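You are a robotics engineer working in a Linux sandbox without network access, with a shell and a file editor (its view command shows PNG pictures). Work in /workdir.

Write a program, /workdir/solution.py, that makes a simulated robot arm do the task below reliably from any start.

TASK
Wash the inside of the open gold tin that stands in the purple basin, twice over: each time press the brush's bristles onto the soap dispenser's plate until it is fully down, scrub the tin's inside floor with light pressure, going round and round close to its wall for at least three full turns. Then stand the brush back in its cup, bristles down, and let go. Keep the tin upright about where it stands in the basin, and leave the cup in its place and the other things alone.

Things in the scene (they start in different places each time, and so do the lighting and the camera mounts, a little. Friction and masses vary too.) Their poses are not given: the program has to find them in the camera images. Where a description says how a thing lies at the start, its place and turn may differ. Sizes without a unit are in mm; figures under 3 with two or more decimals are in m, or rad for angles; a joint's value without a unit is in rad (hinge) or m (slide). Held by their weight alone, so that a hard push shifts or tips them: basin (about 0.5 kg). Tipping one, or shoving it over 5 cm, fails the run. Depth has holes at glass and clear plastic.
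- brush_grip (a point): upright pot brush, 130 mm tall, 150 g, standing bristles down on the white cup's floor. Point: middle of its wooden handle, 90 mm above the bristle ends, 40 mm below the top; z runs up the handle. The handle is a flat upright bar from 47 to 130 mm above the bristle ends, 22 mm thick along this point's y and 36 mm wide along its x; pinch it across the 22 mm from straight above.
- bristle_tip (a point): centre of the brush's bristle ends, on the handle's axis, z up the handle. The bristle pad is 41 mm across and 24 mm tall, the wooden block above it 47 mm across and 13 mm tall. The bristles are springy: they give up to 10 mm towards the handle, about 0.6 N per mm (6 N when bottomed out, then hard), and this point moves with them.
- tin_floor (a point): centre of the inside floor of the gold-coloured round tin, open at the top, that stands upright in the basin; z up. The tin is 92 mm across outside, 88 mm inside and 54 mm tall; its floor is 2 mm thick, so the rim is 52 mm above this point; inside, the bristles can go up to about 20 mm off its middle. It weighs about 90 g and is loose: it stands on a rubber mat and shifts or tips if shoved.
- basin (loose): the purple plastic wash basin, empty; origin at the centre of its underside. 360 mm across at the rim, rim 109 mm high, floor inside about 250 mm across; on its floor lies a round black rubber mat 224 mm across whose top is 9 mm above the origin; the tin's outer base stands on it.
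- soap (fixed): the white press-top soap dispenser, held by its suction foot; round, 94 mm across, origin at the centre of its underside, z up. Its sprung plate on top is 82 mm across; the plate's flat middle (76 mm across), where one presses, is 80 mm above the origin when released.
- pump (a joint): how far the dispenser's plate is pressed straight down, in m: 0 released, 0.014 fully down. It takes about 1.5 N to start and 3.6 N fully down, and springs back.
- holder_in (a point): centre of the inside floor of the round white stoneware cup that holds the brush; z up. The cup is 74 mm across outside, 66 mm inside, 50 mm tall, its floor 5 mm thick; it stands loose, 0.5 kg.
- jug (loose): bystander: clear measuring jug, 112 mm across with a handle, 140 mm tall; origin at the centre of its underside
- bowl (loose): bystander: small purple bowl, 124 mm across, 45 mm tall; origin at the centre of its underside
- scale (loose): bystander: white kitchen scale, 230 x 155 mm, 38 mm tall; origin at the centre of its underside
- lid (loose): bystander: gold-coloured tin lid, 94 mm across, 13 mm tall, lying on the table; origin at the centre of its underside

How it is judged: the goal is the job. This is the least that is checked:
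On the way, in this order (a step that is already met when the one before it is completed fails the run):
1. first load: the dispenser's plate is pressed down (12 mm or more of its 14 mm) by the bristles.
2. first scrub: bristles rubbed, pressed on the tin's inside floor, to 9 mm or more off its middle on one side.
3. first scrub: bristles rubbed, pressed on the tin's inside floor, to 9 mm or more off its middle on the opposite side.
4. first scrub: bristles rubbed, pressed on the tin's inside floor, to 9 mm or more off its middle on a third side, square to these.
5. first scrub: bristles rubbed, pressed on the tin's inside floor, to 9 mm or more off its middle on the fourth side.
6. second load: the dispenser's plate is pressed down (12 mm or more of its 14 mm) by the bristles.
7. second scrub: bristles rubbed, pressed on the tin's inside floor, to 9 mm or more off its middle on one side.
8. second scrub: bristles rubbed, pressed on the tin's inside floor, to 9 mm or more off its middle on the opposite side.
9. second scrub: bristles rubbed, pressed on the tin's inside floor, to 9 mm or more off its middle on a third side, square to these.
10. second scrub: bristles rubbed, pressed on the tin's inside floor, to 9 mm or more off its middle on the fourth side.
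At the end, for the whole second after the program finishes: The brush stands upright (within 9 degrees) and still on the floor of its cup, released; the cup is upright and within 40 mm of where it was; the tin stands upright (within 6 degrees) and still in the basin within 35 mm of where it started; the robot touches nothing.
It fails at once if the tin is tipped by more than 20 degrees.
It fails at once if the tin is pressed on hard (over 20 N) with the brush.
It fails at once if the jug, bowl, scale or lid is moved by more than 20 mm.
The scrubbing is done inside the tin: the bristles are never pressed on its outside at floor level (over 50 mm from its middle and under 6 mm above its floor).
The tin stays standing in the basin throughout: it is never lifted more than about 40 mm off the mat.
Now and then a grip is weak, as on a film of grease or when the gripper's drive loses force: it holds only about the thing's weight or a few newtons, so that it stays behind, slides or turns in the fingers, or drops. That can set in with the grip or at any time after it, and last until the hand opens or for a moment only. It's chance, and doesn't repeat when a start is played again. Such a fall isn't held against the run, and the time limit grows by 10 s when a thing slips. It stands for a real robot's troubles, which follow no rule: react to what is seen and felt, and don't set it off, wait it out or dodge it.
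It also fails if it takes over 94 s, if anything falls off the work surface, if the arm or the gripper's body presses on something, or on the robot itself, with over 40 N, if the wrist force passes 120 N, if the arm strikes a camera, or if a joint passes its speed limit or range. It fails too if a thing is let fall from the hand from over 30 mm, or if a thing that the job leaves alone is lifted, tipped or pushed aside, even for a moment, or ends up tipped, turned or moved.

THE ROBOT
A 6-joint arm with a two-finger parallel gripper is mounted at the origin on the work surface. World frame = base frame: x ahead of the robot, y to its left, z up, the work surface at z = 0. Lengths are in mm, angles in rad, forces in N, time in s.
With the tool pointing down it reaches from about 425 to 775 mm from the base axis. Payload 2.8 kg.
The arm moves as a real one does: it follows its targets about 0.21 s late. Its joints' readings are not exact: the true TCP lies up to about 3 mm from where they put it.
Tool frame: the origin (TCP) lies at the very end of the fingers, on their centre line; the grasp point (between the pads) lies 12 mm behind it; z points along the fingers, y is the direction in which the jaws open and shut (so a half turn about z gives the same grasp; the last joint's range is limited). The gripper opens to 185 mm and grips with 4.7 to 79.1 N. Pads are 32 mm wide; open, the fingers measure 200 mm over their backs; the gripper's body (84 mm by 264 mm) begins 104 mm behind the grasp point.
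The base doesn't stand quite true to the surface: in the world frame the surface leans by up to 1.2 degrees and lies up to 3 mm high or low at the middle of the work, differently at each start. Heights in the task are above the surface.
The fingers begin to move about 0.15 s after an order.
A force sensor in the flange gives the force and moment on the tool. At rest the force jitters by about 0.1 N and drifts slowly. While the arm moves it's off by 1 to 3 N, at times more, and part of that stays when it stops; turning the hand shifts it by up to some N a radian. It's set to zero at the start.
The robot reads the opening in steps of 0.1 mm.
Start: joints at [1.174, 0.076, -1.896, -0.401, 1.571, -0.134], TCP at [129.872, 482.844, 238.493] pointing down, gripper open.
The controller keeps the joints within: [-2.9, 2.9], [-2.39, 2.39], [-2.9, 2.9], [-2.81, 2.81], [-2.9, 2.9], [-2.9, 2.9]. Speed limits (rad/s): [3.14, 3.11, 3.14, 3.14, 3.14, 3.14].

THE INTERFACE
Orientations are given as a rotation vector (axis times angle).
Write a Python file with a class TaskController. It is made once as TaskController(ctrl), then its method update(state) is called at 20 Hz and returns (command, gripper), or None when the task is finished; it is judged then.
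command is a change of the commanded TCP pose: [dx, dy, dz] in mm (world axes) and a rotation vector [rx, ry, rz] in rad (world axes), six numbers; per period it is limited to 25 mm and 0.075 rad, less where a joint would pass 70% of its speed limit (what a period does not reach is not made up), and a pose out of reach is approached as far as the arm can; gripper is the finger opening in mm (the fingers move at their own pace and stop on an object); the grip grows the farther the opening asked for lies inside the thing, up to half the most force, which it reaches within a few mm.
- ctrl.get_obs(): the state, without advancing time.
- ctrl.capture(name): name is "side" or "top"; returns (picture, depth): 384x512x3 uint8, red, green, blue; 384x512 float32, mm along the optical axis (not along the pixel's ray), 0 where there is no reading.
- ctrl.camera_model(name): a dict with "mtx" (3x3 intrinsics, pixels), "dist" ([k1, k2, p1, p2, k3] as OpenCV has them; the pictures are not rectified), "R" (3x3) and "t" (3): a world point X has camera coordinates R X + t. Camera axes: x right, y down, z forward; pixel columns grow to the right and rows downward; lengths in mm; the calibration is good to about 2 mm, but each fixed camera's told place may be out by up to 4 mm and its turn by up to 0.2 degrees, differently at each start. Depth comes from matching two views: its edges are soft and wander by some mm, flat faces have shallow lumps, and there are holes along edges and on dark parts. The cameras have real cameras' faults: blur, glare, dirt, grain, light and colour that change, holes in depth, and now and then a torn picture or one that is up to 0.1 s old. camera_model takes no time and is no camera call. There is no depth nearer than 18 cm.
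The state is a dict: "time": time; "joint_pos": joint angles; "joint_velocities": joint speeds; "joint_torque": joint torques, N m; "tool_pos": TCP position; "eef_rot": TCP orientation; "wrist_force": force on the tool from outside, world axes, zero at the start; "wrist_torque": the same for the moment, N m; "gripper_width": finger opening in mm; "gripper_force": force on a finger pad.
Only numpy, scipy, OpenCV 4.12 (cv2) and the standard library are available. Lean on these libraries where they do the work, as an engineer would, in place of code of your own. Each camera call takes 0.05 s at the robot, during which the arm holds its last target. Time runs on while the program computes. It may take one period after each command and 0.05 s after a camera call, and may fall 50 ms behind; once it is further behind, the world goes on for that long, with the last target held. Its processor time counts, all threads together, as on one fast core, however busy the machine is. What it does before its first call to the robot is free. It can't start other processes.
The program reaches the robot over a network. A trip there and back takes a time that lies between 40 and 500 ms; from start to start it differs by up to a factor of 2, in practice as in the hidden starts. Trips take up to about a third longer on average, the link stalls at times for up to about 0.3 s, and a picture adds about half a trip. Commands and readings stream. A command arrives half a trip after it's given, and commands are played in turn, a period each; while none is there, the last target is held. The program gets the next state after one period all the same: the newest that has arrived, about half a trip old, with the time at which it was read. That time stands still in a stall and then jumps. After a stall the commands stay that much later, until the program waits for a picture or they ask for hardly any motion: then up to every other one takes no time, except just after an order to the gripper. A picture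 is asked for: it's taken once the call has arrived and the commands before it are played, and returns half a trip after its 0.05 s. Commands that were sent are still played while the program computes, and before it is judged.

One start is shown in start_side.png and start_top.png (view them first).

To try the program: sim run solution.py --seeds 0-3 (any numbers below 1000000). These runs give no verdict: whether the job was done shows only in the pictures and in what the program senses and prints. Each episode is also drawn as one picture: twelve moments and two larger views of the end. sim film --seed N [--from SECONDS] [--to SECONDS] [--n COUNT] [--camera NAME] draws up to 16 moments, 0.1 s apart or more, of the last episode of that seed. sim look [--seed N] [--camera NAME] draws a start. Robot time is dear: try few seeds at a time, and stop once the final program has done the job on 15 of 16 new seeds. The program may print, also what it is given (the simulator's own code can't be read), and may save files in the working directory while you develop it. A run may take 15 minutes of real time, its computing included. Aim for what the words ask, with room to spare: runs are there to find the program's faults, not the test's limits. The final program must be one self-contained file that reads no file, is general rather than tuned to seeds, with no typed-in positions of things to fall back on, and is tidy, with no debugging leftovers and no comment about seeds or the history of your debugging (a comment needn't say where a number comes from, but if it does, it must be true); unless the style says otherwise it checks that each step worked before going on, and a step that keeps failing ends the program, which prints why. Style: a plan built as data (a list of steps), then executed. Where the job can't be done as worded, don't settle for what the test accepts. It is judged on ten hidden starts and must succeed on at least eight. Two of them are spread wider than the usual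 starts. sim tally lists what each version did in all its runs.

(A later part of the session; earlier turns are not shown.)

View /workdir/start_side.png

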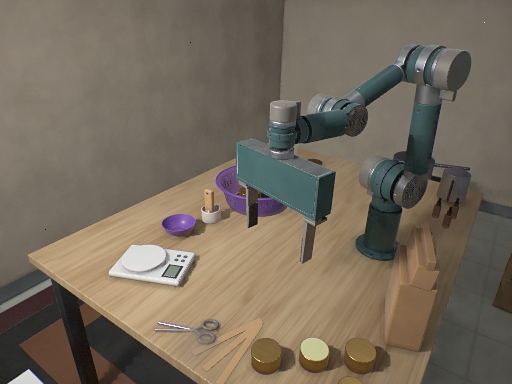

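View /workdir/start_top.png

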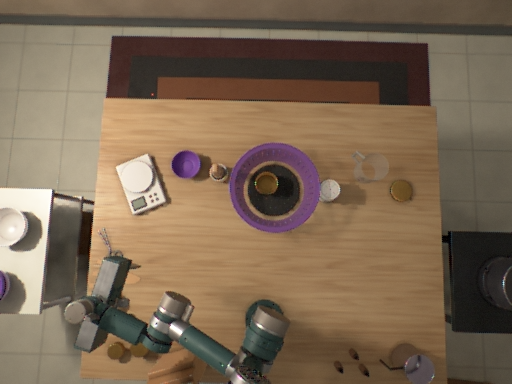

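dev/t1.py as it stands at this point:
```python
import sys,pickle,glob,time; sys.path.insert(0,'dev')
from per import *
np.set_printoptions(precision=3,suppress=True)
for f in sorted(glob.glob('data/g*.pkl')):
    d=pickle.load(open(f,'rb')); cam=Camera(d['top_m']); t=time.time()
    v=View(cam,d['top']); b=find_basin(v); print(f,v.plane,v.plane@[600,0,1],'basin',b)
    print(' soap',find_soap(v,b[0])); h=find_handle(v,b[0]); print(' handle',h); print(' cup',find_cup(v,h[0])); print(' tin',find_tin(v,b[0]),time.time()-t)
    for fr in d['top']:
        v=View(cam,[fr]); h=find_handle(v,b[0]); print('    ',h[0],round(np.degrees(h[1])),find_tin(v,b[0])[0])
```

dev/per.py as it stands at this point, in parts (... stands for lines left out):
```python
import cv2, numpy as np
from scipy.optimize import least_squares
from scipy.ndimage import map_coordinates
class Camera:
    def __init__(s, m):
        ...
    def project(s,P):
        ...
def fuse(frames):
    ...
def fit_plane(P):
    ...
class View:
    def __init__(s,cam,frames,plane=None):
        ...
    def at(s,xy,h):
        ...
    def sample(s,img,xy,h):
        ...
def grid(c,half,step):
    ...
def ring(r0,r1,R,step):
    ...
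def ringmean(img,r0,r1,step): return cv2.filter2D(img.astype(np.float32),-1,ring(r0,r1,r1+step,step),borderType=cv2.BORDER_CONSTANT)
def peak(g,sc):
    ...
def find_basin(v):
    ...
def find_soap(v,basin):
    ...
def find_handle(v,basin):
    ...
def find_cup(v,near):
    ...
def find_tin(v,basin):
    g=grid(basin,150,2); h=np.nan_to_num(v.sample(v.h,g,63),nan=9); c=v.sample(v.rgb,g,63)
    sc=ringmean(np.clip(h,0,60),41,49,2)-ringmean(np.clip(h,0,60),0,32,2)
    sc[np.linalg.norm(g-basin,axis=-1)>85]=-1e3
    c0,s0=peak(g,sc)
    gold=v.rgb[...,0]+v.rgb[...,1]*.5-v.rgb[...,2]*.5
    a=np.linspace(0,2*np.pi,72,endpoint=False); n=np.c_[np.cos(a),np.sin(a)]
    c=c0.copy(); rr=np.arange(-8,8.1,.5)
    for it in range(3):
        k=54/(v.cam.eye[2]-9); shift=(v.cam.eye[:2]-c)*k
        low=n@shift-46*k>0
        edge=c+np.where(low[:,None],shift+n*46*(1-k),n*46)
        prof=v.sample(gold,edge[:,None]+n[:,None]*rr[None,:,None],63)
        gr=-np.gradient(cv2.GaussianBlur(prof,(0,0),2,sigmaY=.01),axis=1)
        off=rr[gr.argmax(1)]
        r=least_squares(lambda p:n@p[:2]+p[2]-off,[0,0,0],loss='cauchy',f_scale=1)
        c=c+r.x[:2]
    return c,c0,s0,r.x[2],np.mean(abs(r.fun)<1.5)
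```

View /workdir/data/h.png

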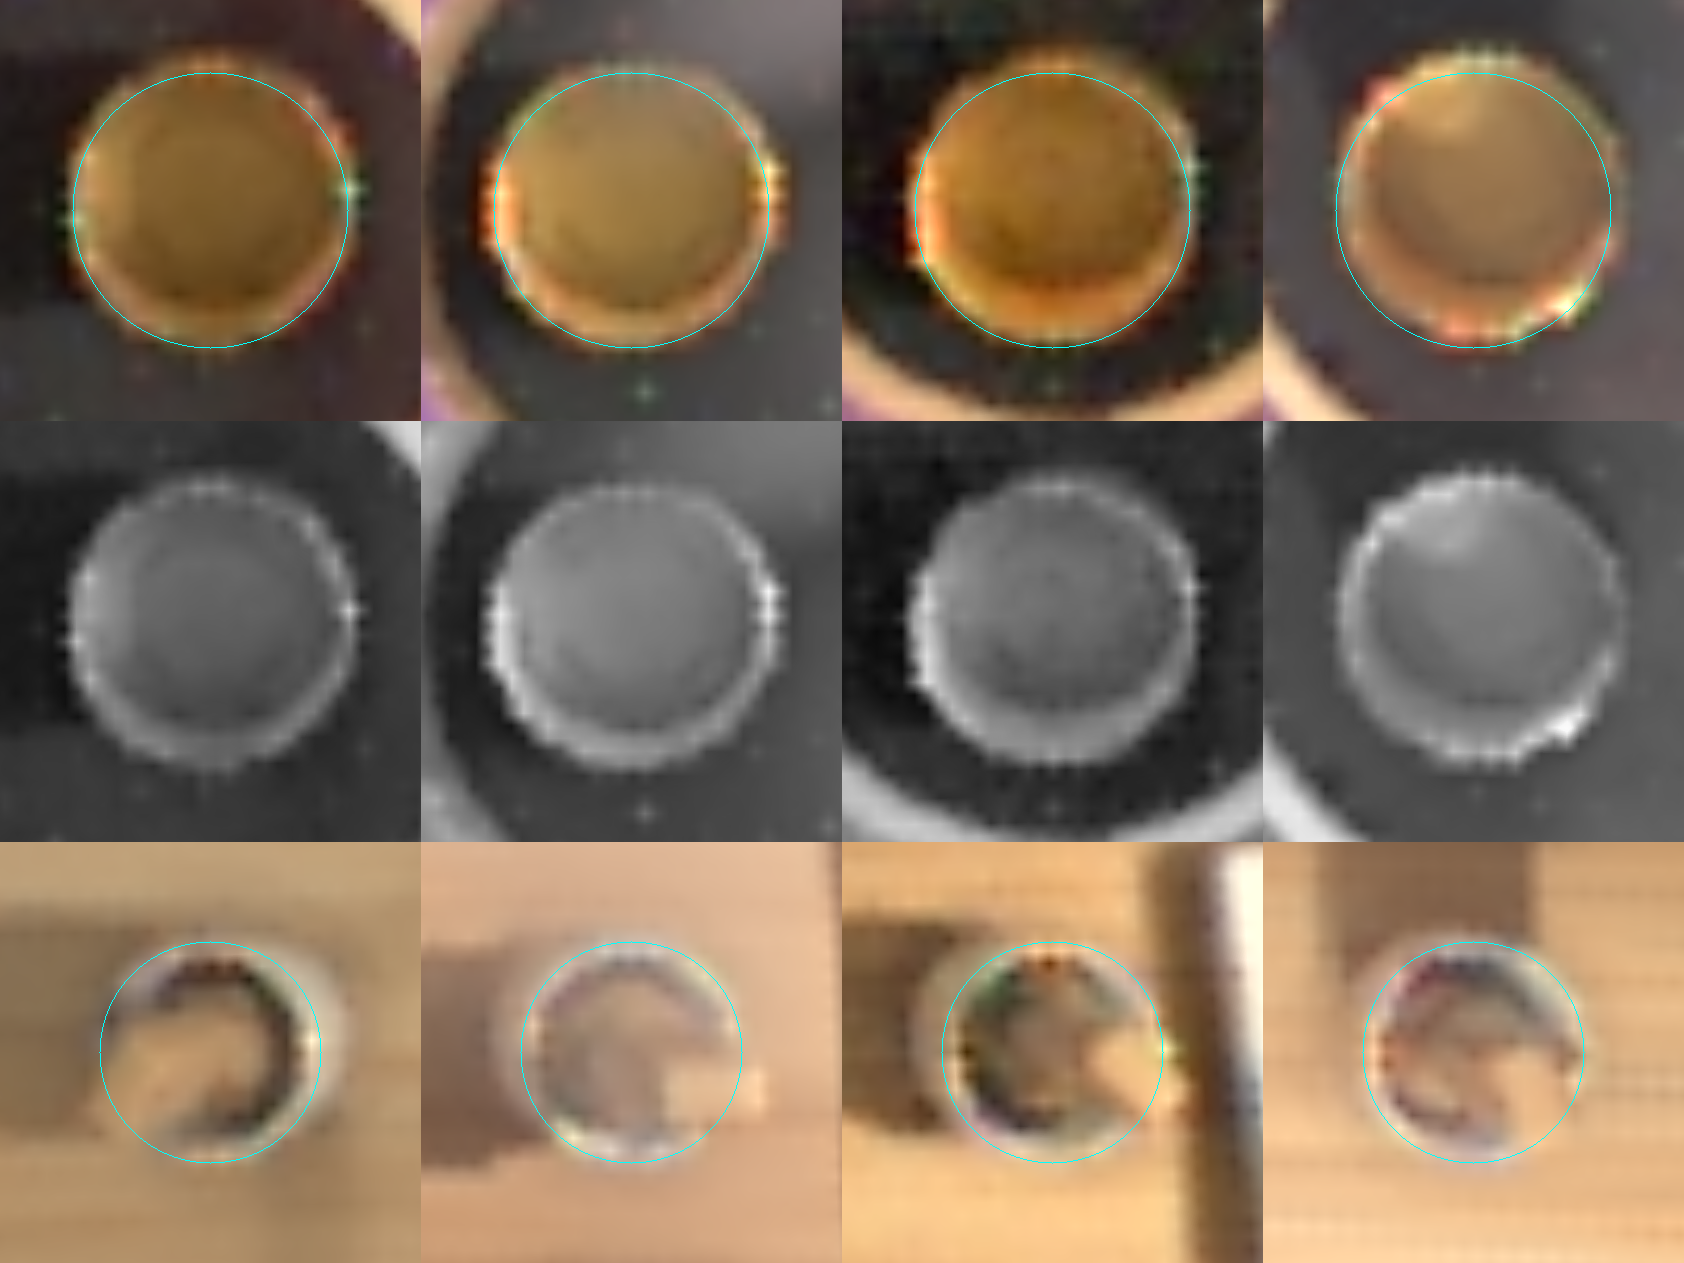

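```bash
cd /workdir; python3 - <<'E'
s=open('dev/per.py').read()
s=s.replace("edge=c+np.where(low[:,None],shift+n*46*(1-k),n*46)","edge=c+n*47")
open('dev/per.py','w').write(s)
E
python3 dev/t1.py | grep tin
cat > dev/exp_body.py <<'E'

import pickle
from scipy.spatial.transform import Rotation as Rot
def down(yaw): return Rot.from_euler('z',yaw)*Rot.from_rotvec([np.pi,0,0])
class TaskController:
    def __init__(s,ctrl):
        s.c=ctrl; s.cam=Camera(ctrl.camera_model('top'))
        s.st=ctrl.get_obs(); s.p=s.st['tool_pos'].copy(); s.r=Rot.from_rotvec(s.st['eef_rot']); s.g=185
        s.d={'log':[],'shots':[],'top_m':ctrl.camera_model('top'),'side_m':ctrl.camera_model('side')}; s.tag=''
        s.gen=s.run()
    def update(s,st):
        s.st=st; s.d['log'].append((s.tag,st,s.p.copy()))
        r=next(s.gen,None)
        if r is None: pickle.dump(s.d,open('/workdir/data/e%d.pkl'%(abs(s.cam.t[0])*1000),'wb'))
        return r
    def to(s,p,r=None):
        r=s.r if r is None else r
        c=np.r_[p-s.p,(r*s.r.inv()).as_rotvec()]; s.p=np.array(p,float); s.r=r; return c,s.g
    def wait(s,t):
        for _ in range(round(t*20)): yield s.to(s.p)
    def move(s,p,r=None,v=300):
        p0,r0=s.p.copy(),s.r; r=r0 if r is None else r; rv=(r*r0.inv()).as_rotvec(); p=np.array(p,float)
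        n=int(20*max(1.57*np.linalg.norm(p-p0)/v,1.57*np.linalg.norm(rv)/1.1,.4))
        for i in range(1,n+1):
            u=(1-np.cos(np.pi*i/n))/2; yield s.to(p0+u*(p-p0),Rot.from_rotvec(rv*u)*r0)
    def line(s,p,v):
        p0=s.p.copy(); n=int(20*np.linalg.norm(p-p0)/v)
        for i in range(1,n+1): yield s.to(p0+(p-p0)*i/n)
    def shot(s,name):
        yield from s.wait(.7)
        s.d['shots'].append((name,s.st,[s.c.capture('top') for _ in range(3)],[s.c.capture('side') for _ in range(3)]))
    def run(s):
        fr=[s.c.capture('top') for _ in range(6)]; s.d['top']=fr
        s.d['shots'].append(('start',s.st,fr,[s.c.capture('side') for _ in range(3)]))
        v=View(s.cam,fr); b=find_basin(v)[0]; soap=find_soap(v,b)[0]; h=find_handle(v,b); cup=find_cup(v,h[0])[0]; tin=find_tin(v,b)[0]
        print(b,soap,h,cup,tin,v.plane)
        at=lambda xy,z:v.at(np.array(xy),z)
        az=np.arctan2(cup[1],cup[0]); yaw=az+(h[1]-az+np.pi/2)%np.pi-np.pi/2
        hp=(h[0]+cup)/2
        s.g=60; s.tag='go'
        yield from s.move([500,0,240],down(0)); yield from s.shot('mid')
        yield from s.move(at(hp,240),down(yaw)); yield from s.shot('cup')
        s.tag='down'; yield from s.move(at(hp,78),v=150); yield from s.wait(.5)
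        s.tag='close'; s.g=10; yield from s.wait(1.5); print('w',s.st['gripper_width'],s.st['gripper_force'])
        s.tag='lift'; yield from s.move(at(hp,240),v=200); yield from s.wait(.7)
        s.tag='tosoap';yield from s.move(at(soap,240)); yield from s.move(at(soap,78+95)); yield from s.wait(.7)
        s.tag='press'
        f0=s.st['wrist_force'][2]
        while s.st['wrist_force'][2]-f0<7 and s.p[2]>at(soap,78+48)[2]: yield s.to(s.p-[0,0,.6])
        yield from s.wait(.7); s.tag='up'; yield from s.move(at(soap,240))
        s.tag='totin'; yield from s.move(at(tin,240)); yield from s.shot('overtin')
        yield from s.move(at(tin,78+24),v=200); yield from s.wait(.7)
        s.tag='touch'; f0=s.st['wrist_force'][2]
        while s.st['wrist_force'][2]-f0<1.5 and s.p[2]>at(tin,78-5)[2]: yield s.to(s.p-[0,0,.4])
        yield from s.shot('intin'); c=s.p.copy(); s.tag='scrub'
        for i in range(40*6):
            r=min(i/40*10,10+(i-40)/160*11,21); a=i*2*np.pi/40
            yield s.to(c+r*np.array([np.cos(a),np.sin(a),0]))
        s.tag='out'; yield from s.move(c); yield from s.wait(.7); yield from s.move(at(tin,240))
        yield from s.move(at(hp,240)); s.tag='place'; yield from s.move(at(hp,130)); yield from s.move(at(hp,77),v=60); yield from s.wait(.5)
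        s.tag='open'; s.g=60; yield from s.wait(1); yield from s.move(at(hp,240)); yield from s.move([350,350,300]); yield from s.shot('end')
E
cat dev/per.py dev/exp_body.py > dev/exp.py; sim run dev/exp.py --seeds 0-1; ls data pics
```

```text
 tin (array([566.652,  -1.69 ]), array([564.,  -2.]), np.float32(16.350674), np.float64(1.5782121796924893), np.float64(0.875)) 0.09807109832763672
 tin (array([532.259, -33.952]), array([530., -34.]), np.float32(18.457169), np.float64(1.3088845640437883), np.float64(0.8055555555555556)) 0.07796692848205566
 tin (array([653.233, -28.341]), array([652., -28.]), np.float32(20.502914), np.float64(1.77214805251448), np.float64(0.8194444444444444)) 0.06391787528991699
 tin (array([652.913, -96.921]), array([650., -96.]), np.float32(22.018776), np.float64(1.059472831867454), np.float64(0.9305555555555556)) 0.060744285583496094
seed 0: ran (56.21 s, 0.09 s of it while the program computed)
  peaks (forces smoothed over 0.04 s; joint_speed as a share of its limit): {'wrist_N': 23.1, 'joint_speed': 0.34}
  printed:
    [540.   4.] [ 429. -222.] (array([523.90086137, 359.54064911]), np.float64(1.380118643863574), np.float32(0.97959155), array([20.00142719, 30.08805453]), np.float32(129.98683)) [524.90086137 363.54064911] [532.30916203 -33.98736005] [1.85108267e-04 1.28267312e-02 1.88663504e+00]
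    w 21.816000000000003 39.4766628742218
seed 1: ran (59.34 s)
  peaks (forces smoothed over 0.04 s; joint_speed as a share of its limit): {'wrist_N': 21.0, 'joint_speed': 0.28}
  printed:
    [656. -76.] [ 453. -441.] (array([494.39754591, 372.16342643]), np.float64(0.3135712562722627), np.float32(0.8571426), array([17.90744676, 32.32209452]), np.float32(131.24161)) [493.39754591 381.16342643] [652.97066803 -96.85263542] [-1.70691760e-02  1.89326425e-03  1.20596337e+01]
    w 21.816000000000003 39.42132353782654
seed 0 drawn, picture: /workdir/pics/film_6_0.png
seed 1 drawn, picture: /workdir/pics/film_6_1.png
2 run
data:
e10051.pkl
e28815.pkl
g00.pkl
g00.png
g01.pkl
g01.png
g02.pkl
g02.png
g03.pkl
g03.png
h.png
looks.png
sides.png

pics:
film_6_0.png
film_6_1.png
look_1.png
look_2.png
look_3.png
look_4.png
look_5.png
look_6.png
```

View /workdir/pics/film_6_0.png

```bash
cd /workdir; cat > dev/plot.py <<'E'
import pickle,sys,cv2,numpy as np
def plot(f,t0=None,t1=None,out='data/p.png'):
    L=pickle.load(open(f,'rb'))['log']
    t=np.array([l[1]['time'] for l in L]); t0=t0 or t[0]; t1=t1 or t[-1]
    k=(t>=t0)&(t<=t1); L=[l for l,kk in zip(L,k) if kk]; t=t[k]
    G=lambda n:np.array([l[1][n] for l in L]).reshape(len(L),-1)
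    P=G('tool_pos'); 
    ch=[('F xy',G('wrist_force')[:,:2]),('Fz',G('wrist_force')[:,2:]),('T',G('wrist_torque')),('z',P[:,2:]),('cmd-pos',np.clip(np.array([l[2] for l in L])-P,-15,15)),('w/gf',np.clip(np.c_[G('gripper_width'),G('gripper_force')],0,70))]
    W,H=1800,220; im=np.full((H*len(ch),W,3),255,np.uint8); X=(60+(t-t0)/(t1-t0)*(W-70)).astype(int)
    for i,(n,a) in enumerate(ch):
        lo,hi=a.min(),a.max()+1e-6; Y=lambda y:(i*H+H-10-(y-lo)/(hi-lo)*(H-25)).astype(int)
        for y in np.linspace(lo,hi,5): cv2.line(im,(60,Y(y)),(W,Y(y)),(220,)*3); cv2.putText(im,'%.2f'%y,(0,Y(y)),0,.4,(0,0,0))
        for j in range(a.shape[1]): cv2.polylines(im,[np.c_[X,Y(a[:,j])].astype(np.int32)],False,[(0,0,220),(0,150,0),(220,0,0)][j],1,cv2.LINE_AA)
        cv2.putText(im,n,(70,i*H+30),0,.5,(0,0,0))
    for j in range(len(L)):
        if j==0 or L[j][0]!=L[j-1][0]: cv2.line(im,(X[j],0),(X[j],len(im)),(180,)*3); cv2.putText(im,'%s %.1f'%(L[j][0],t[j]),(X[j],12+12*(j%3)),0,.4,(0,0,0))
    cv2.imwrite(out,im)
if __name__=='__main__':
    a=sys.argv; plot(a[1],float(a[2]),float(a[3]),a[4])
E
python3 dev/plot.py data/e10051.pkl 0 0 data/p1.png;python3 dev/plot.py data/e28815.pkl 0 0 data/p2.png
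```

View /workdir/data/p1.png

View /workdir/data/p2.png

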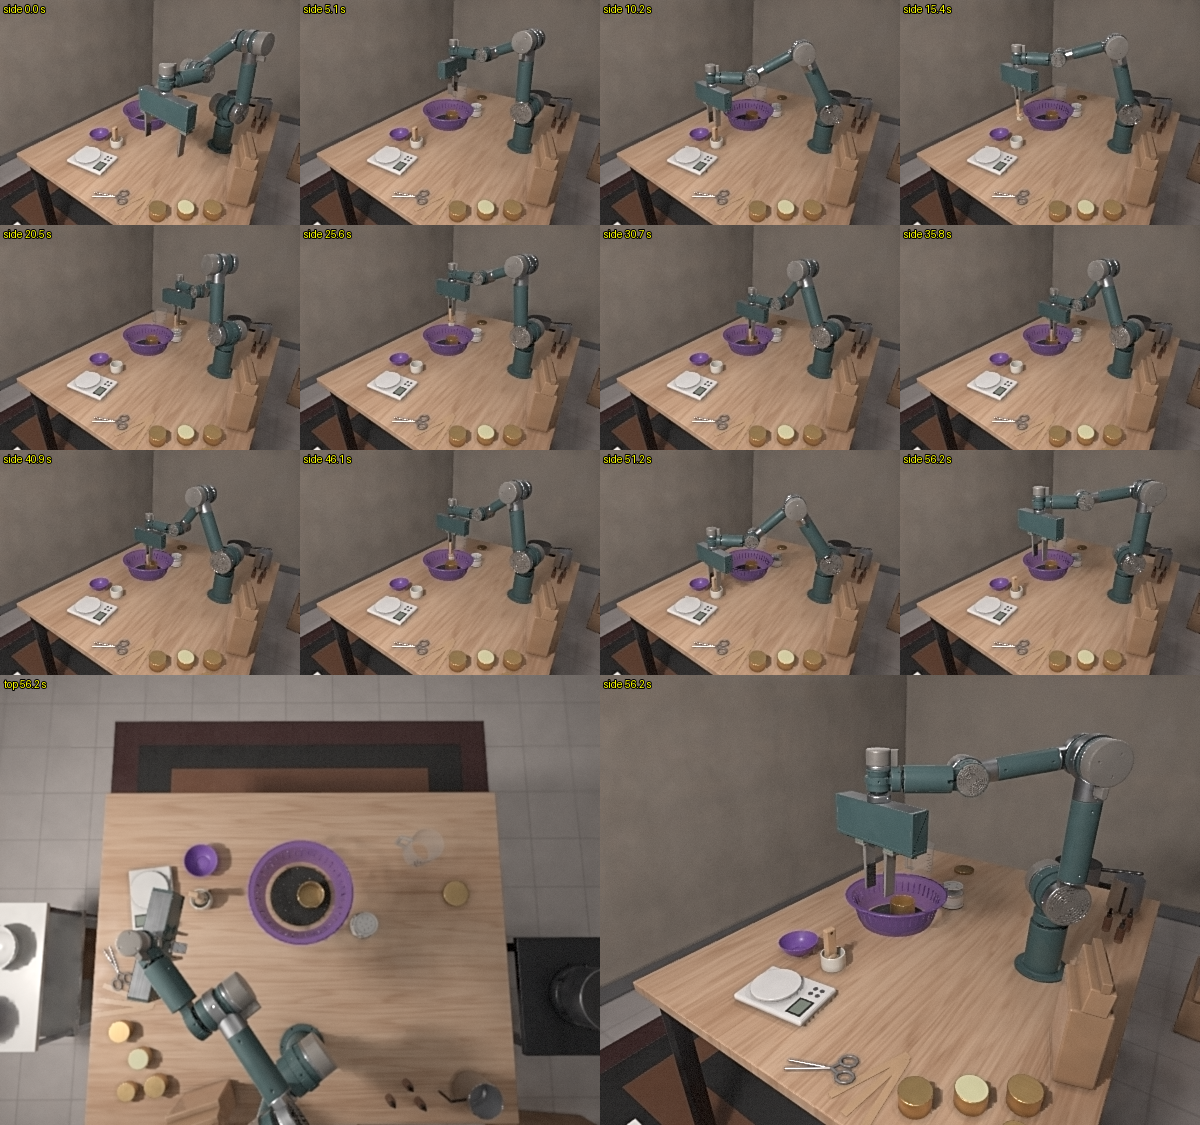

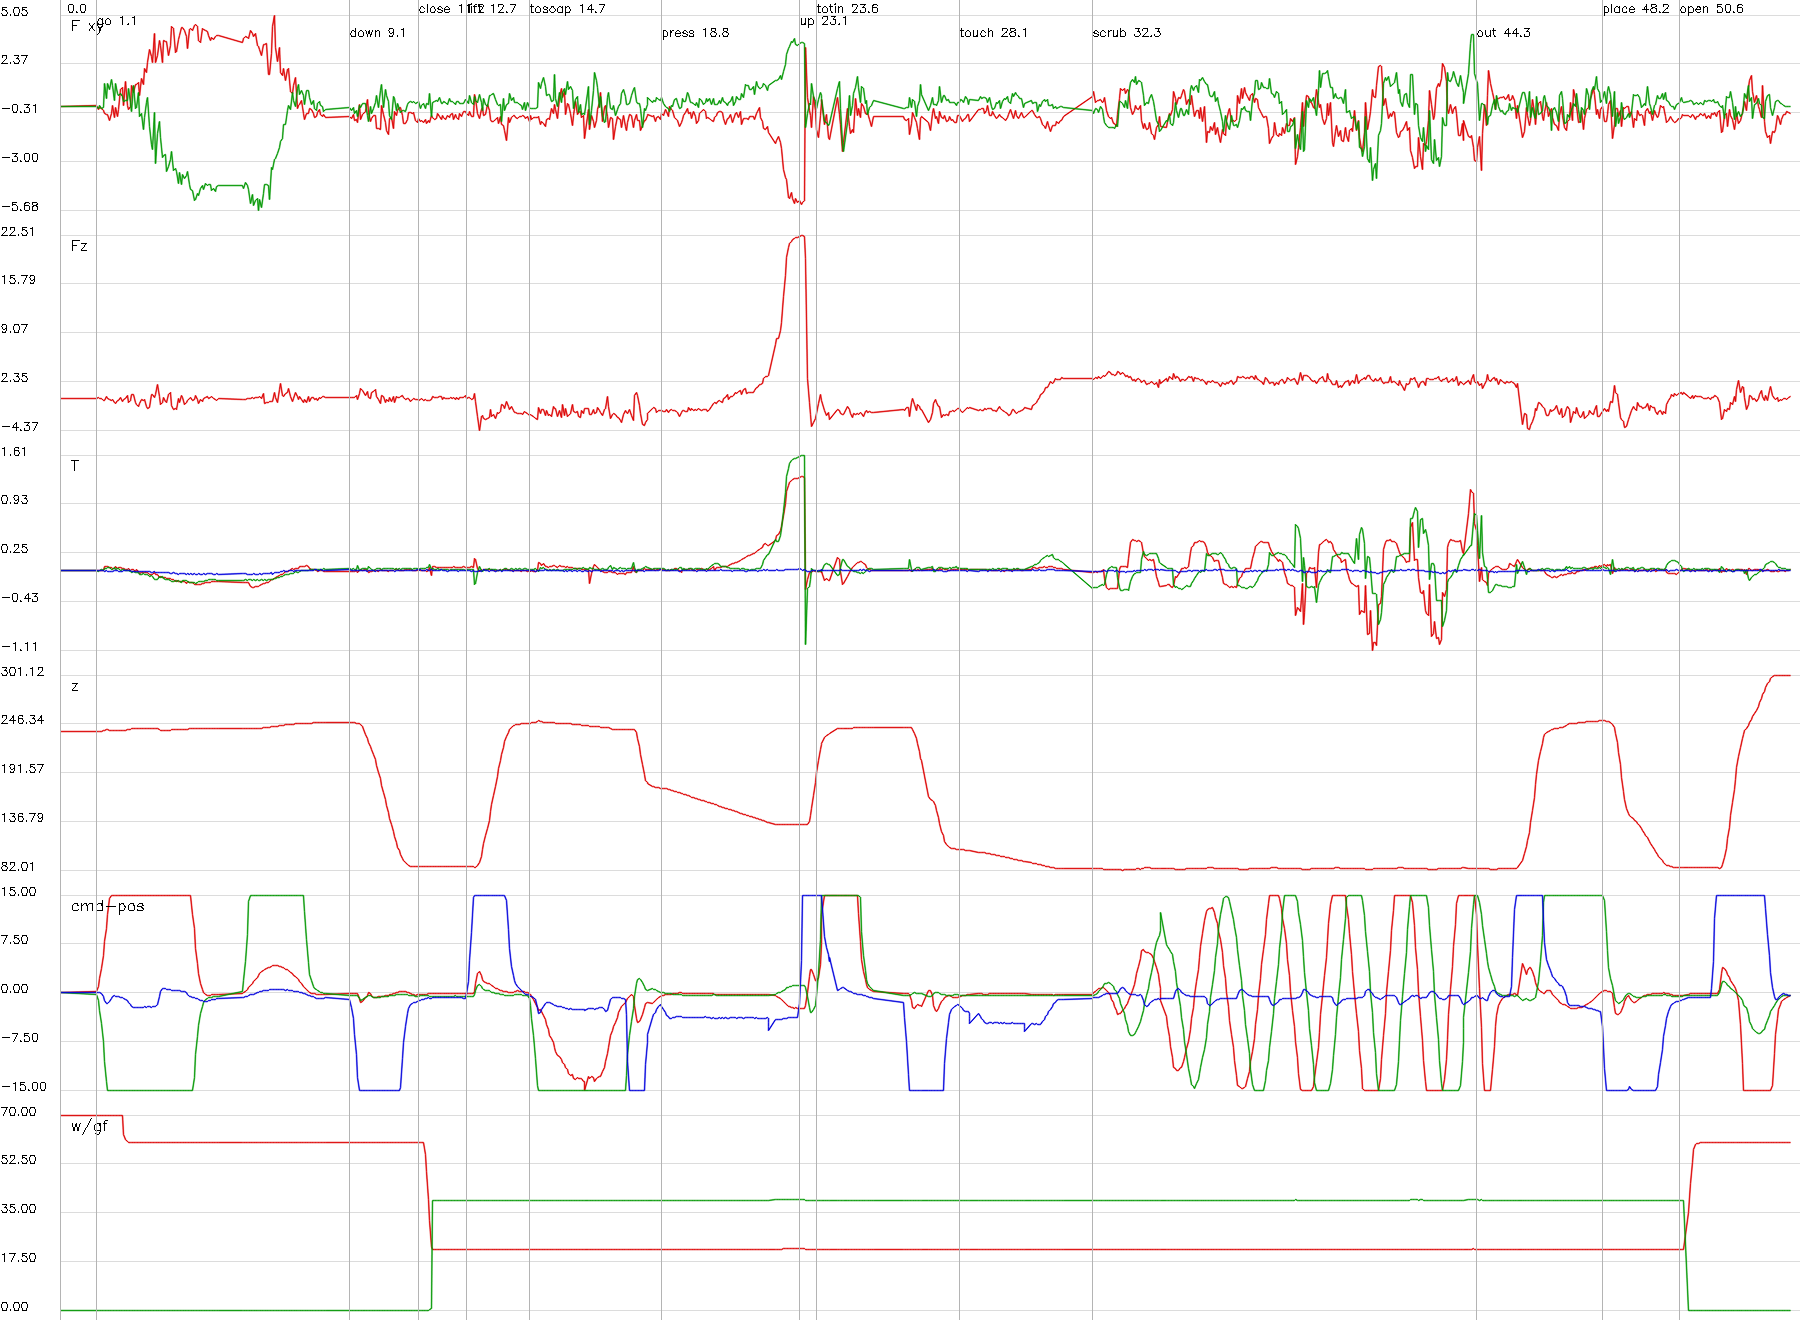

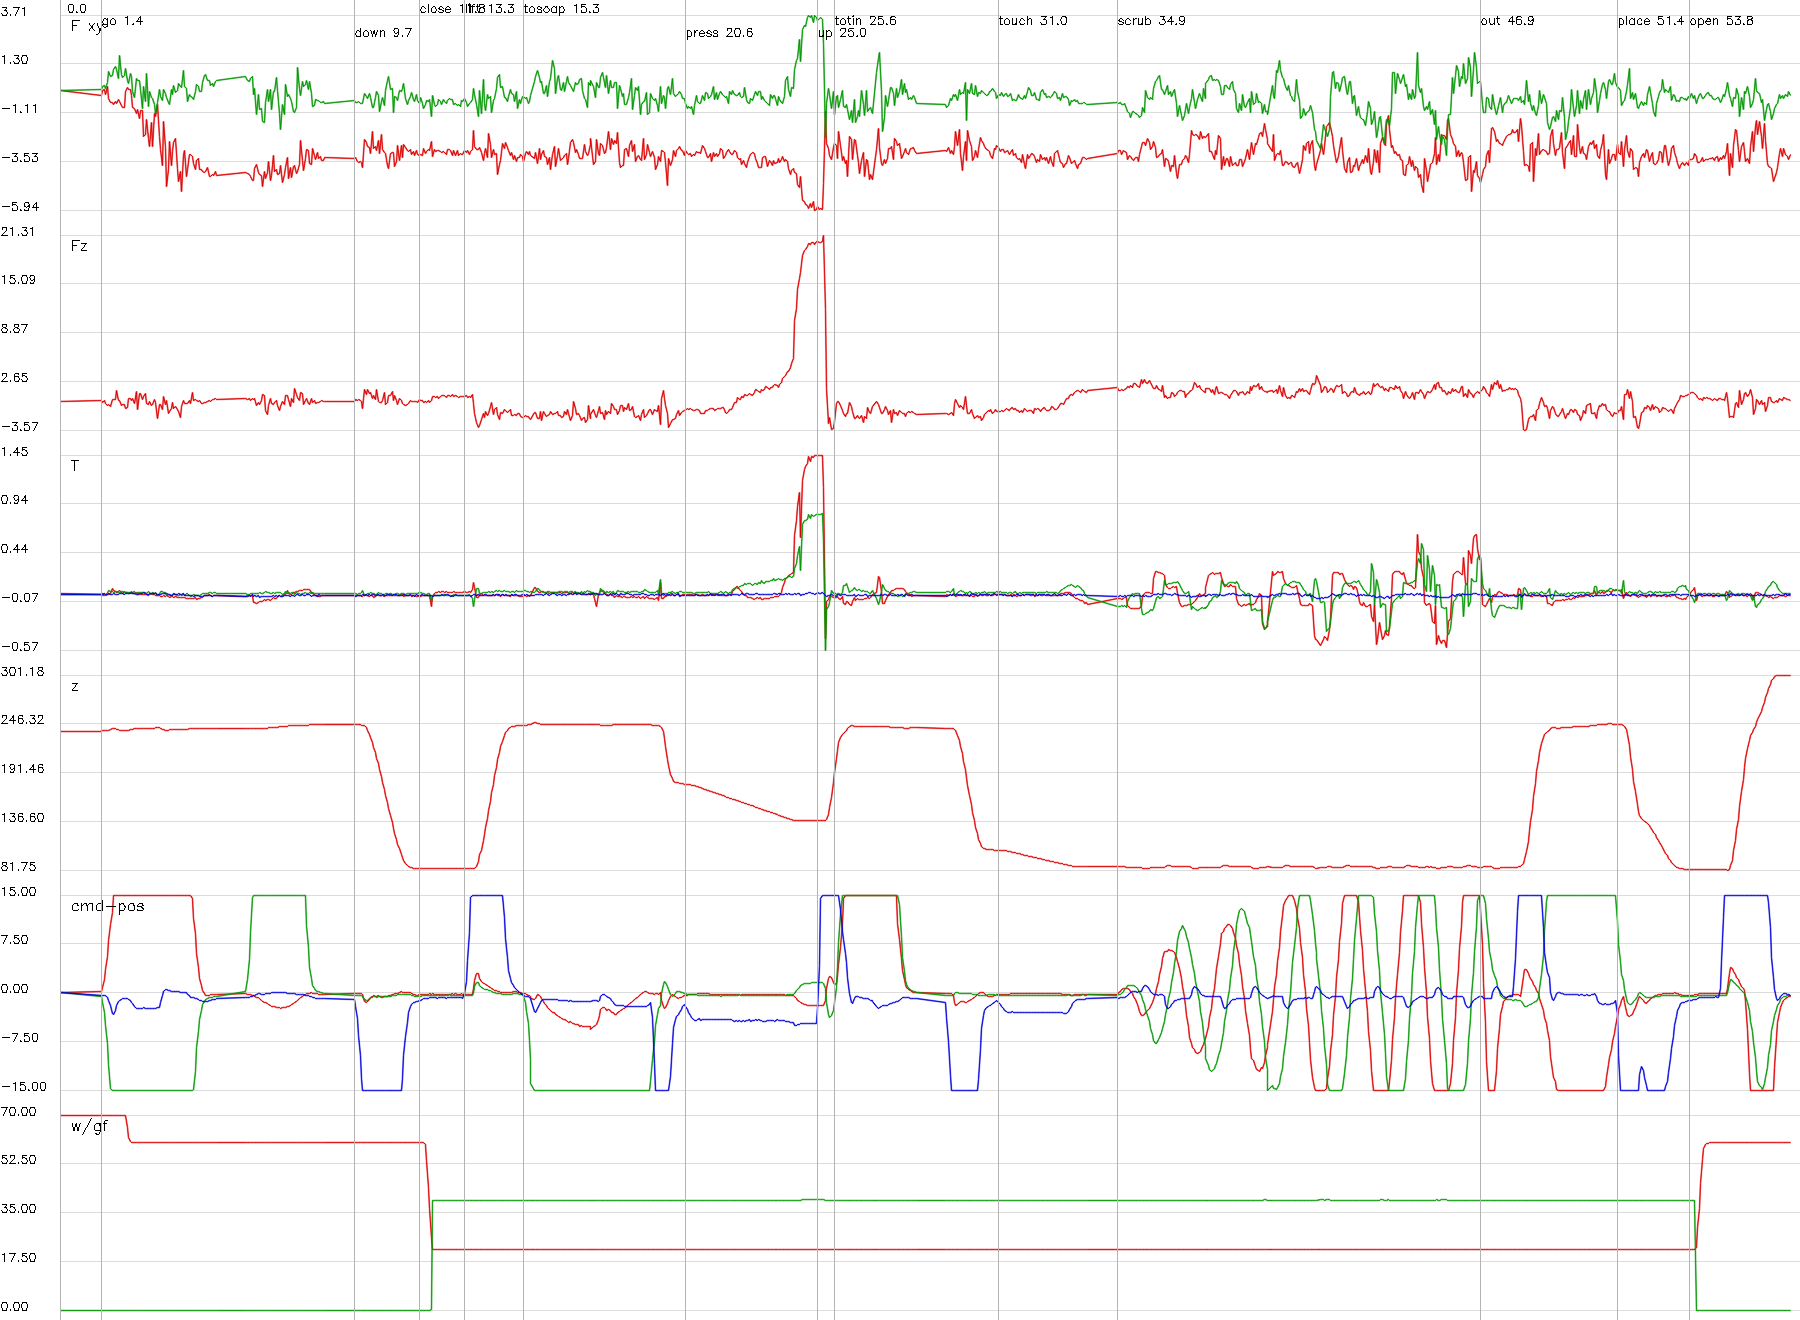

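```bash
cd /workdir; cat > dev/an.py <<'E'
import pickle,sys,cv2,numpy as np
np.set_printoptions(precision=2,suppress=True,linewidth=150)
ims=[]
for f in ('data/e10051.pkl','data/e28815.pkl'):
    d=pickle.load(open(f,'rb')); L=d['log']
    G=lambda tag,n:np.array([l[1][n] for l in L if l[0]==tag])
    print(f)
    for tag in('press','touch'):
        P=G(tag,'tool_pos');F=G(tag,'wrist_force');T=G(tag,'wrist_torque');C=np.array([l[2] for l in L if l[0]==tag])
        print(tag); print(np.c_[C[:,2],P[:,2],F-F[0],T-T[0]][::3])
    T0=G('touch','wrist_torque')[:10].mean(0)
    P=G('scrub','tool_pos');T=G('scrub','wrist_torque')-T0; c=[l[2] for l in L if l[0]=='scrub'][0]
    F=np.c_[-T[:,1],T[:,0]]/.3
    im=np.full((900,900,3),255,np.uint8); q=P[:,:2]-c[:2]
    px=lambda p:tuple((450+p*15).astype(int).tolist())
    for p,ff in zip(q,F): cv2.circle(im,px(p),2,(0,0,0),-1); cv2.line(im,px(p),px(p+ff*1.5),(0,0,255),1)
    for r in (10,15,20): cv2.circle(im,(450,450),r*15,(200,200,200))
    ims.append(im)
    sh=d['shots']
    out=[]
    for n,st,top,side in sh:
        print(n,st['tool_pos'],st['joint_pos'])
    cv2.imwrite(f.replace('.pkl','_s.png'),np.vstack([np.hstack([cv2.resize(s[2][0][0][90:300,60:360,::-1],None,fx=2,fy=2,interpolation=2) for s in sh[1:4]]),np.hstack([cv2.resize(s[3][0][0][60:270,100:400,::-1],None,fx=2,fy=2,interpolation=2) for s in sh[2:5]])]))
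cv2.imwrite('data/p1.png',np.hstack(ims))
E
python3 dev/an.py
```

View /workdir/data/p1.png

View /workdir/data/e10051_s.png

```text
data/e10051.pkl
press
[[171.52 173.7    0.     0.     0.     0.     0.     0.  ]
 [169.72 173.2    0.11  -0.58   0.05  -0.01  -0.02   0.01]
 [167.92 171.89   0.22  -0.47   0.04  -0.    -0.02   0.  ]
 [166.12 169.87  -0.37  -0.07  -0.14   0.01  -0.01  -0.  ]
 [164.32 168.08  -0.48  -0.57  -0.31  -0.04   0.02   0.01]
 [162.52 166.37   0.02  -0.22  -0.25   0.01  -0.01  -0.  ]
 [160.72 164.6    0.02  -0.27  -0.08   0.01  -0.    -0.  ]
 [158.92 162.71  -0.19  -0.43   0.04  -0.01   0.    -0.  ]
 [157.12 161.    -0.04  -0.08   0.12   0.     0.     0.  ]
 [155.32 159.08   0.09  -0.27   0.06  -0.    -0.     0.  ]
 [153.52 157.31  -0.28  -0.06   0.08  -0.     0.01   0.01]
 [151.72 155.75  -0.24  -0.41   1.07  -0.01   0.07   0.  ]
 [149.92 153.83   0.11  -0.21   1.28   0.03   0.05   0.  ]
 [148.12 152.14  -0.27  -0.24   1.67   0.05   0.03   0.  ]
 [146.32 150.32  -0.3   -0.31   1.54   0.06   0.02  -0.  ]
 [144.52 148.39  -0.36  -0.43   2.05   0.09   0.     0.  ]
 [142.72 146.59  -0.26  -0.15   2.63   0.12   0.     0.  ]
 [140.92 144.87  -0.29  -0.01   2.79   0.16  -0.     0.  ]
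 [139.12 142.98  -0.36   0.62   2.38   0.19  -0.01   0.  ]
 [137.32 141.17  -0.18   0.59   2.39   0.22  -0.01  -0.  ]
 [135.52 139.46   0.1    0.66   3.13   0.27   0.    -0.01]
 [133.72 137.66  -0.43   0.57   3.74   0.31   0.06   0.  ]
 [131.92 135.83  -0.74   0.38   4.69   0.34   0.2    0.01]
 [130.12 135.37  -1.03   0.63   4.74   0.34   0.2    0.01]
 [128.92 133.14  -1.48   0.94   9.91   0.47   0.38   0.01]
 [128.92 133.04  -1.96   0.98  12.06   0.6    0.57   0.01]
 [128.92 132.84  -3.64   2.35  21.01   1.09   1.29   0.01]
 [128.92 132.78  -4.36   3.08  23.27   1.25   1.5    0.01]
 [128.92 132.77  -4.69   2.91  23.8    1.28   1.54   0.01]]
touch
[[103.15 105.18   0.     0.     0.     0.     0.     0.  ]
 [101.95 104.67  -0.18  -0.05  -0.48  -0.01  -0.01   0.01]
 [100.75 103.62   0.06  -0.13  -0.01  -0.02  -0.02   0.01]
 [ 99.55 103.57  -0.31   0.15   0.17  -0.01  -0.02   0.  ]
 [ 98.35 101.61   0.36   0.1   -0.28  -0.01  -0.02  -0.01]
 [ 97.15 101.5    0.41   0.26  -0.31  -0.    -0.03   0.  ]
 [ 95.95 100.73   0.56  -0.03   0.02  -0.02  -0.02  -0.01]
 [ 94.75  99.49   0.25  -0.41  -0.25  -0.02  -0.01   0.01]
 [ 93.55  98.22  -0.1   -0.1   -0.09  -0.03  -0.01   0.01]
 [ 92.35  97.09  -0.09   0.03  -0.34  -0.02  -0.01  -0.  ]
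 [ 91.15  95.86  -0.09   0.3   -0.74  -0.01  -0.01   0.  ]
 [ 89.95  94.63   0.04   0.45  -0.14  -0.02  -0.03  -0.  ]
 [ 88.75  93.45   0.02   0.43  -0.65  -0.    -0.01   0.  ]
 [ 87.55  92.32   0.2    0.19  -0.31  -0.02  -0.02   0.  ]
 [ 86.35  91.5   -0.1   -0.09   0.09  -0.01  -0.02   0.01]
 [ 85.15  89.96   0.3    0.11  -0.11  -0.01   0.02   0.01]
 [ 83.95  88.78  -0.1   -0.02   0.76   0.01   0.05   0.01]
 [ 82.75  87.63  -0.13  -0.26   1.89   0.02   0.1    0.  ]
 [ 82.75  86.46  -0.69   0.05   2.84   0.03   0.16   0.01]
 [ 82.75  85.33  -0.84  -0.18   3.68   0.03   0.17   0.02]
 [ 82.75  84.23  -0.55  -0.24   4.07   0.02   0.12   0.01]
 [ 82.75  83.8   -0.26  -0.25   3.93   0.01   0.09   0.  ]]
start [129.7  482.4  237.73] [ 1.17  0.08 -1.9  -0.4   1.57 -0.13]
mid [500.26   0.56 240.92] [-0.13  0.07 -1.89 -0.4   1.57 -0.13]
cup [524.67 361.72 247.43] [ 0.5   0.43 -1.39 -0.25  1.57 -0.88]
overtin [532.13 -34.35 242.4 ] [-0.19  0.16 -1.78 -0.37  1.57 -1.57]
intin [532.69 -33.56  83.76] [-0.19  0.45 -2.08 -0.96  1.57 -1.57]
end [350.51 350.39 300.49] [ 0.65  0.01 -1.73 -0.17  1.57 -0.73]
data/e28815.pkl
press
[[175.89 178.11   0.     0.     0.     0.     0.     0.  ]
 [174.09 177.63  -0.14  -0.21   0.3    0.01  -0.     0.  ]
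 [172.29 176.53  -0.23  -0.09   0.02   0.    -0.01   0.  ]
 [170.49 174.56  -0.11   0.03   0.05   0.     0.     0.  ]
 [168.69 172.83   0.11   0.18  -0.3    0.    -0.     0.  ]
 [166.89 171.08  -0.34   0.24   0.15  -0.     0.     0.  ]
 [165.09 169.28  -0.1    0.83   0.37  -0.    -0.01   0.01]
 [163.29 167.47  -0.3    0.2    0.36   0.    -0.01   0.01]
 [161.49 165.72  -0.02   0.47   0.42   0.    -0.     0.01]
 [159.69 163.81  -0.11   0.37  -0.35  -0.    -0.     0.  ]
 [157.89 162.11  -0.18   0.46   0.23   0.01   0.     0.  ]
 [156.09 160.39  -0.1    0.4    1.13   0.09   0.05   0.01]
 [154.29 158.74  -0.37   0.36   1.4    0.05   0.06   0.01]
 [152.49 156.88  -0.64   0.8    2.11  -0.01   0.09   0.01]
 [150.69 154.89  -0.27   0.02   2.2   -0.03   0.1    0.01]
 [148.89 153.14  -0.15   0.45   2.31  -0.04   0.1    0.01]
 [147.09 151.31  -0.82   0.62   2.51  -0.03   0.1    0.01]
 [145.29 149.7   -0.32   0.38   2.59  -0.04   0.1    0.01]
 [143.49 147.8   -0.8    0.01   3.02  -0.03   0.11   0.01]
 [141.69 146.    -0.73   0.27   2.96  -0.02   0.12   0.01]
 [139.89 144.09  -0.61  -0.08   3.2   -0.01   0.13   0.01]
 [138.09 142.42  -0.42   0.06   3.66   0.03   0.13   0.01]
 [136.29 140.73  -0.44   1.14   4.56   0.17   0.15   0.02]
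 [134.49 139.04  -1.17   0.34   5.6    0.22   0.16   0.01]
 [132.69 137.74  -1.11   1.69  11.53   0.62   0.25   0.02]
 [132.69 137.6   -1.81   3.17  16.96   1.07   0.48   0.02]
 [132.69 137.44  -2.5    3.86  20.41   1.31   0.74   0.01]
 [132.69 137.4   -2.87   4.38  21.4    1.44   0.8    0.03]
 [132.69 137.41  -2.5    4.04  21.5    1.43   0.79   0.02]]
touch
[[102.33 103.83   0.     0.     0.     0.     0.     0.  ]
 [101.13 103.62  -0.14  -0.09   0.04  -0.    -0.    -0.01]
 [ 99.93 102.97  -0.15  -0.12   0.29  -0.01  -0.    -0.01]
 [ 98.73 101.72  -0.1   -0.29   0.46  -0.01  -0.    -0.01]
 [ 97.53 100.53  -0.5   -0.31   0.15  -0.02  -0.     0.  ]
 [ 96.33  99.37  -0.77  -0.21   0.13  -0.01  -0.    -0.  ]
 [ 95.13  98.25  -1.04  -0.21   0.29  -0.01   0.    -0.  ]
 [ 93.93  96.97  -0.42   0.2    0.06  -0.01   0.    -0.  ]
 [ 92.73  95.76  -0.49   0.11   0.35  -0.02   0.    -0.  ]
 [ 91.53  94.55  -0.72  -0.32   0.28  -0.     0.01   0.  ]
 [ 90.33  93.33  -0.52  -0.03   0.46  -0.     0.     0.  ]
 [ 89.13  92.21  -0.83  -0.11   0.14  -0.01   0.     0.  ]
 [ 87.93  90.99  -0.95   0.04   0.49  -0.01   0.    -0.  ]
 [ 86.73  89.8   -0.19  -0.23   0.4   -0.01  -0.    -0.  ]
 [ 85.53  88.66  -0.8    0.03   1.03   0.01   0.03  -0.01]
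 [ 84.33  87.61  -0.81  -0.12   1.69   0.02   0.06  -0.01]
 [ 84.33  86.46  -0.84  -0.31   2.16   0.01   0.09  -0.01]
 [ 84.33  85.61  -0.8   -0.35   2.49  -0.04   0.06  -0.  ]
 [ 84.33  85.38  -0.81  -0.45   2.43  -0.07   0.05  -0.  ]
 [ 84.33  85.34  -0.5   -0.42   2.61  -0.09  -0.01  -0.01]]
start [129.67 482.4  237.71] [ 1.17  0.08 -1.9  -0.4   1.57 -0.13]
mid [500.29   0.57 240.96] [-0.13  0.07 -1.89 -0.4   1.57 -0.13]
cup [494.19 376.86 245.23] [ 0.54  0.39 -1.46 -0.28  1.57  0.23]
overtin [653.02 -96.88 241.65] [-0.25  0.5  -1.3  -0.23  1.57 -0.56]
intin [653.32 -96.47  85.31] [-0.25  0.69 -1.58 -0.7   1.57 -0.56]
end [350.55 350.45 300.46] [ 0.65  0.01 -1.73 -0.17  1.57  0.34]
```

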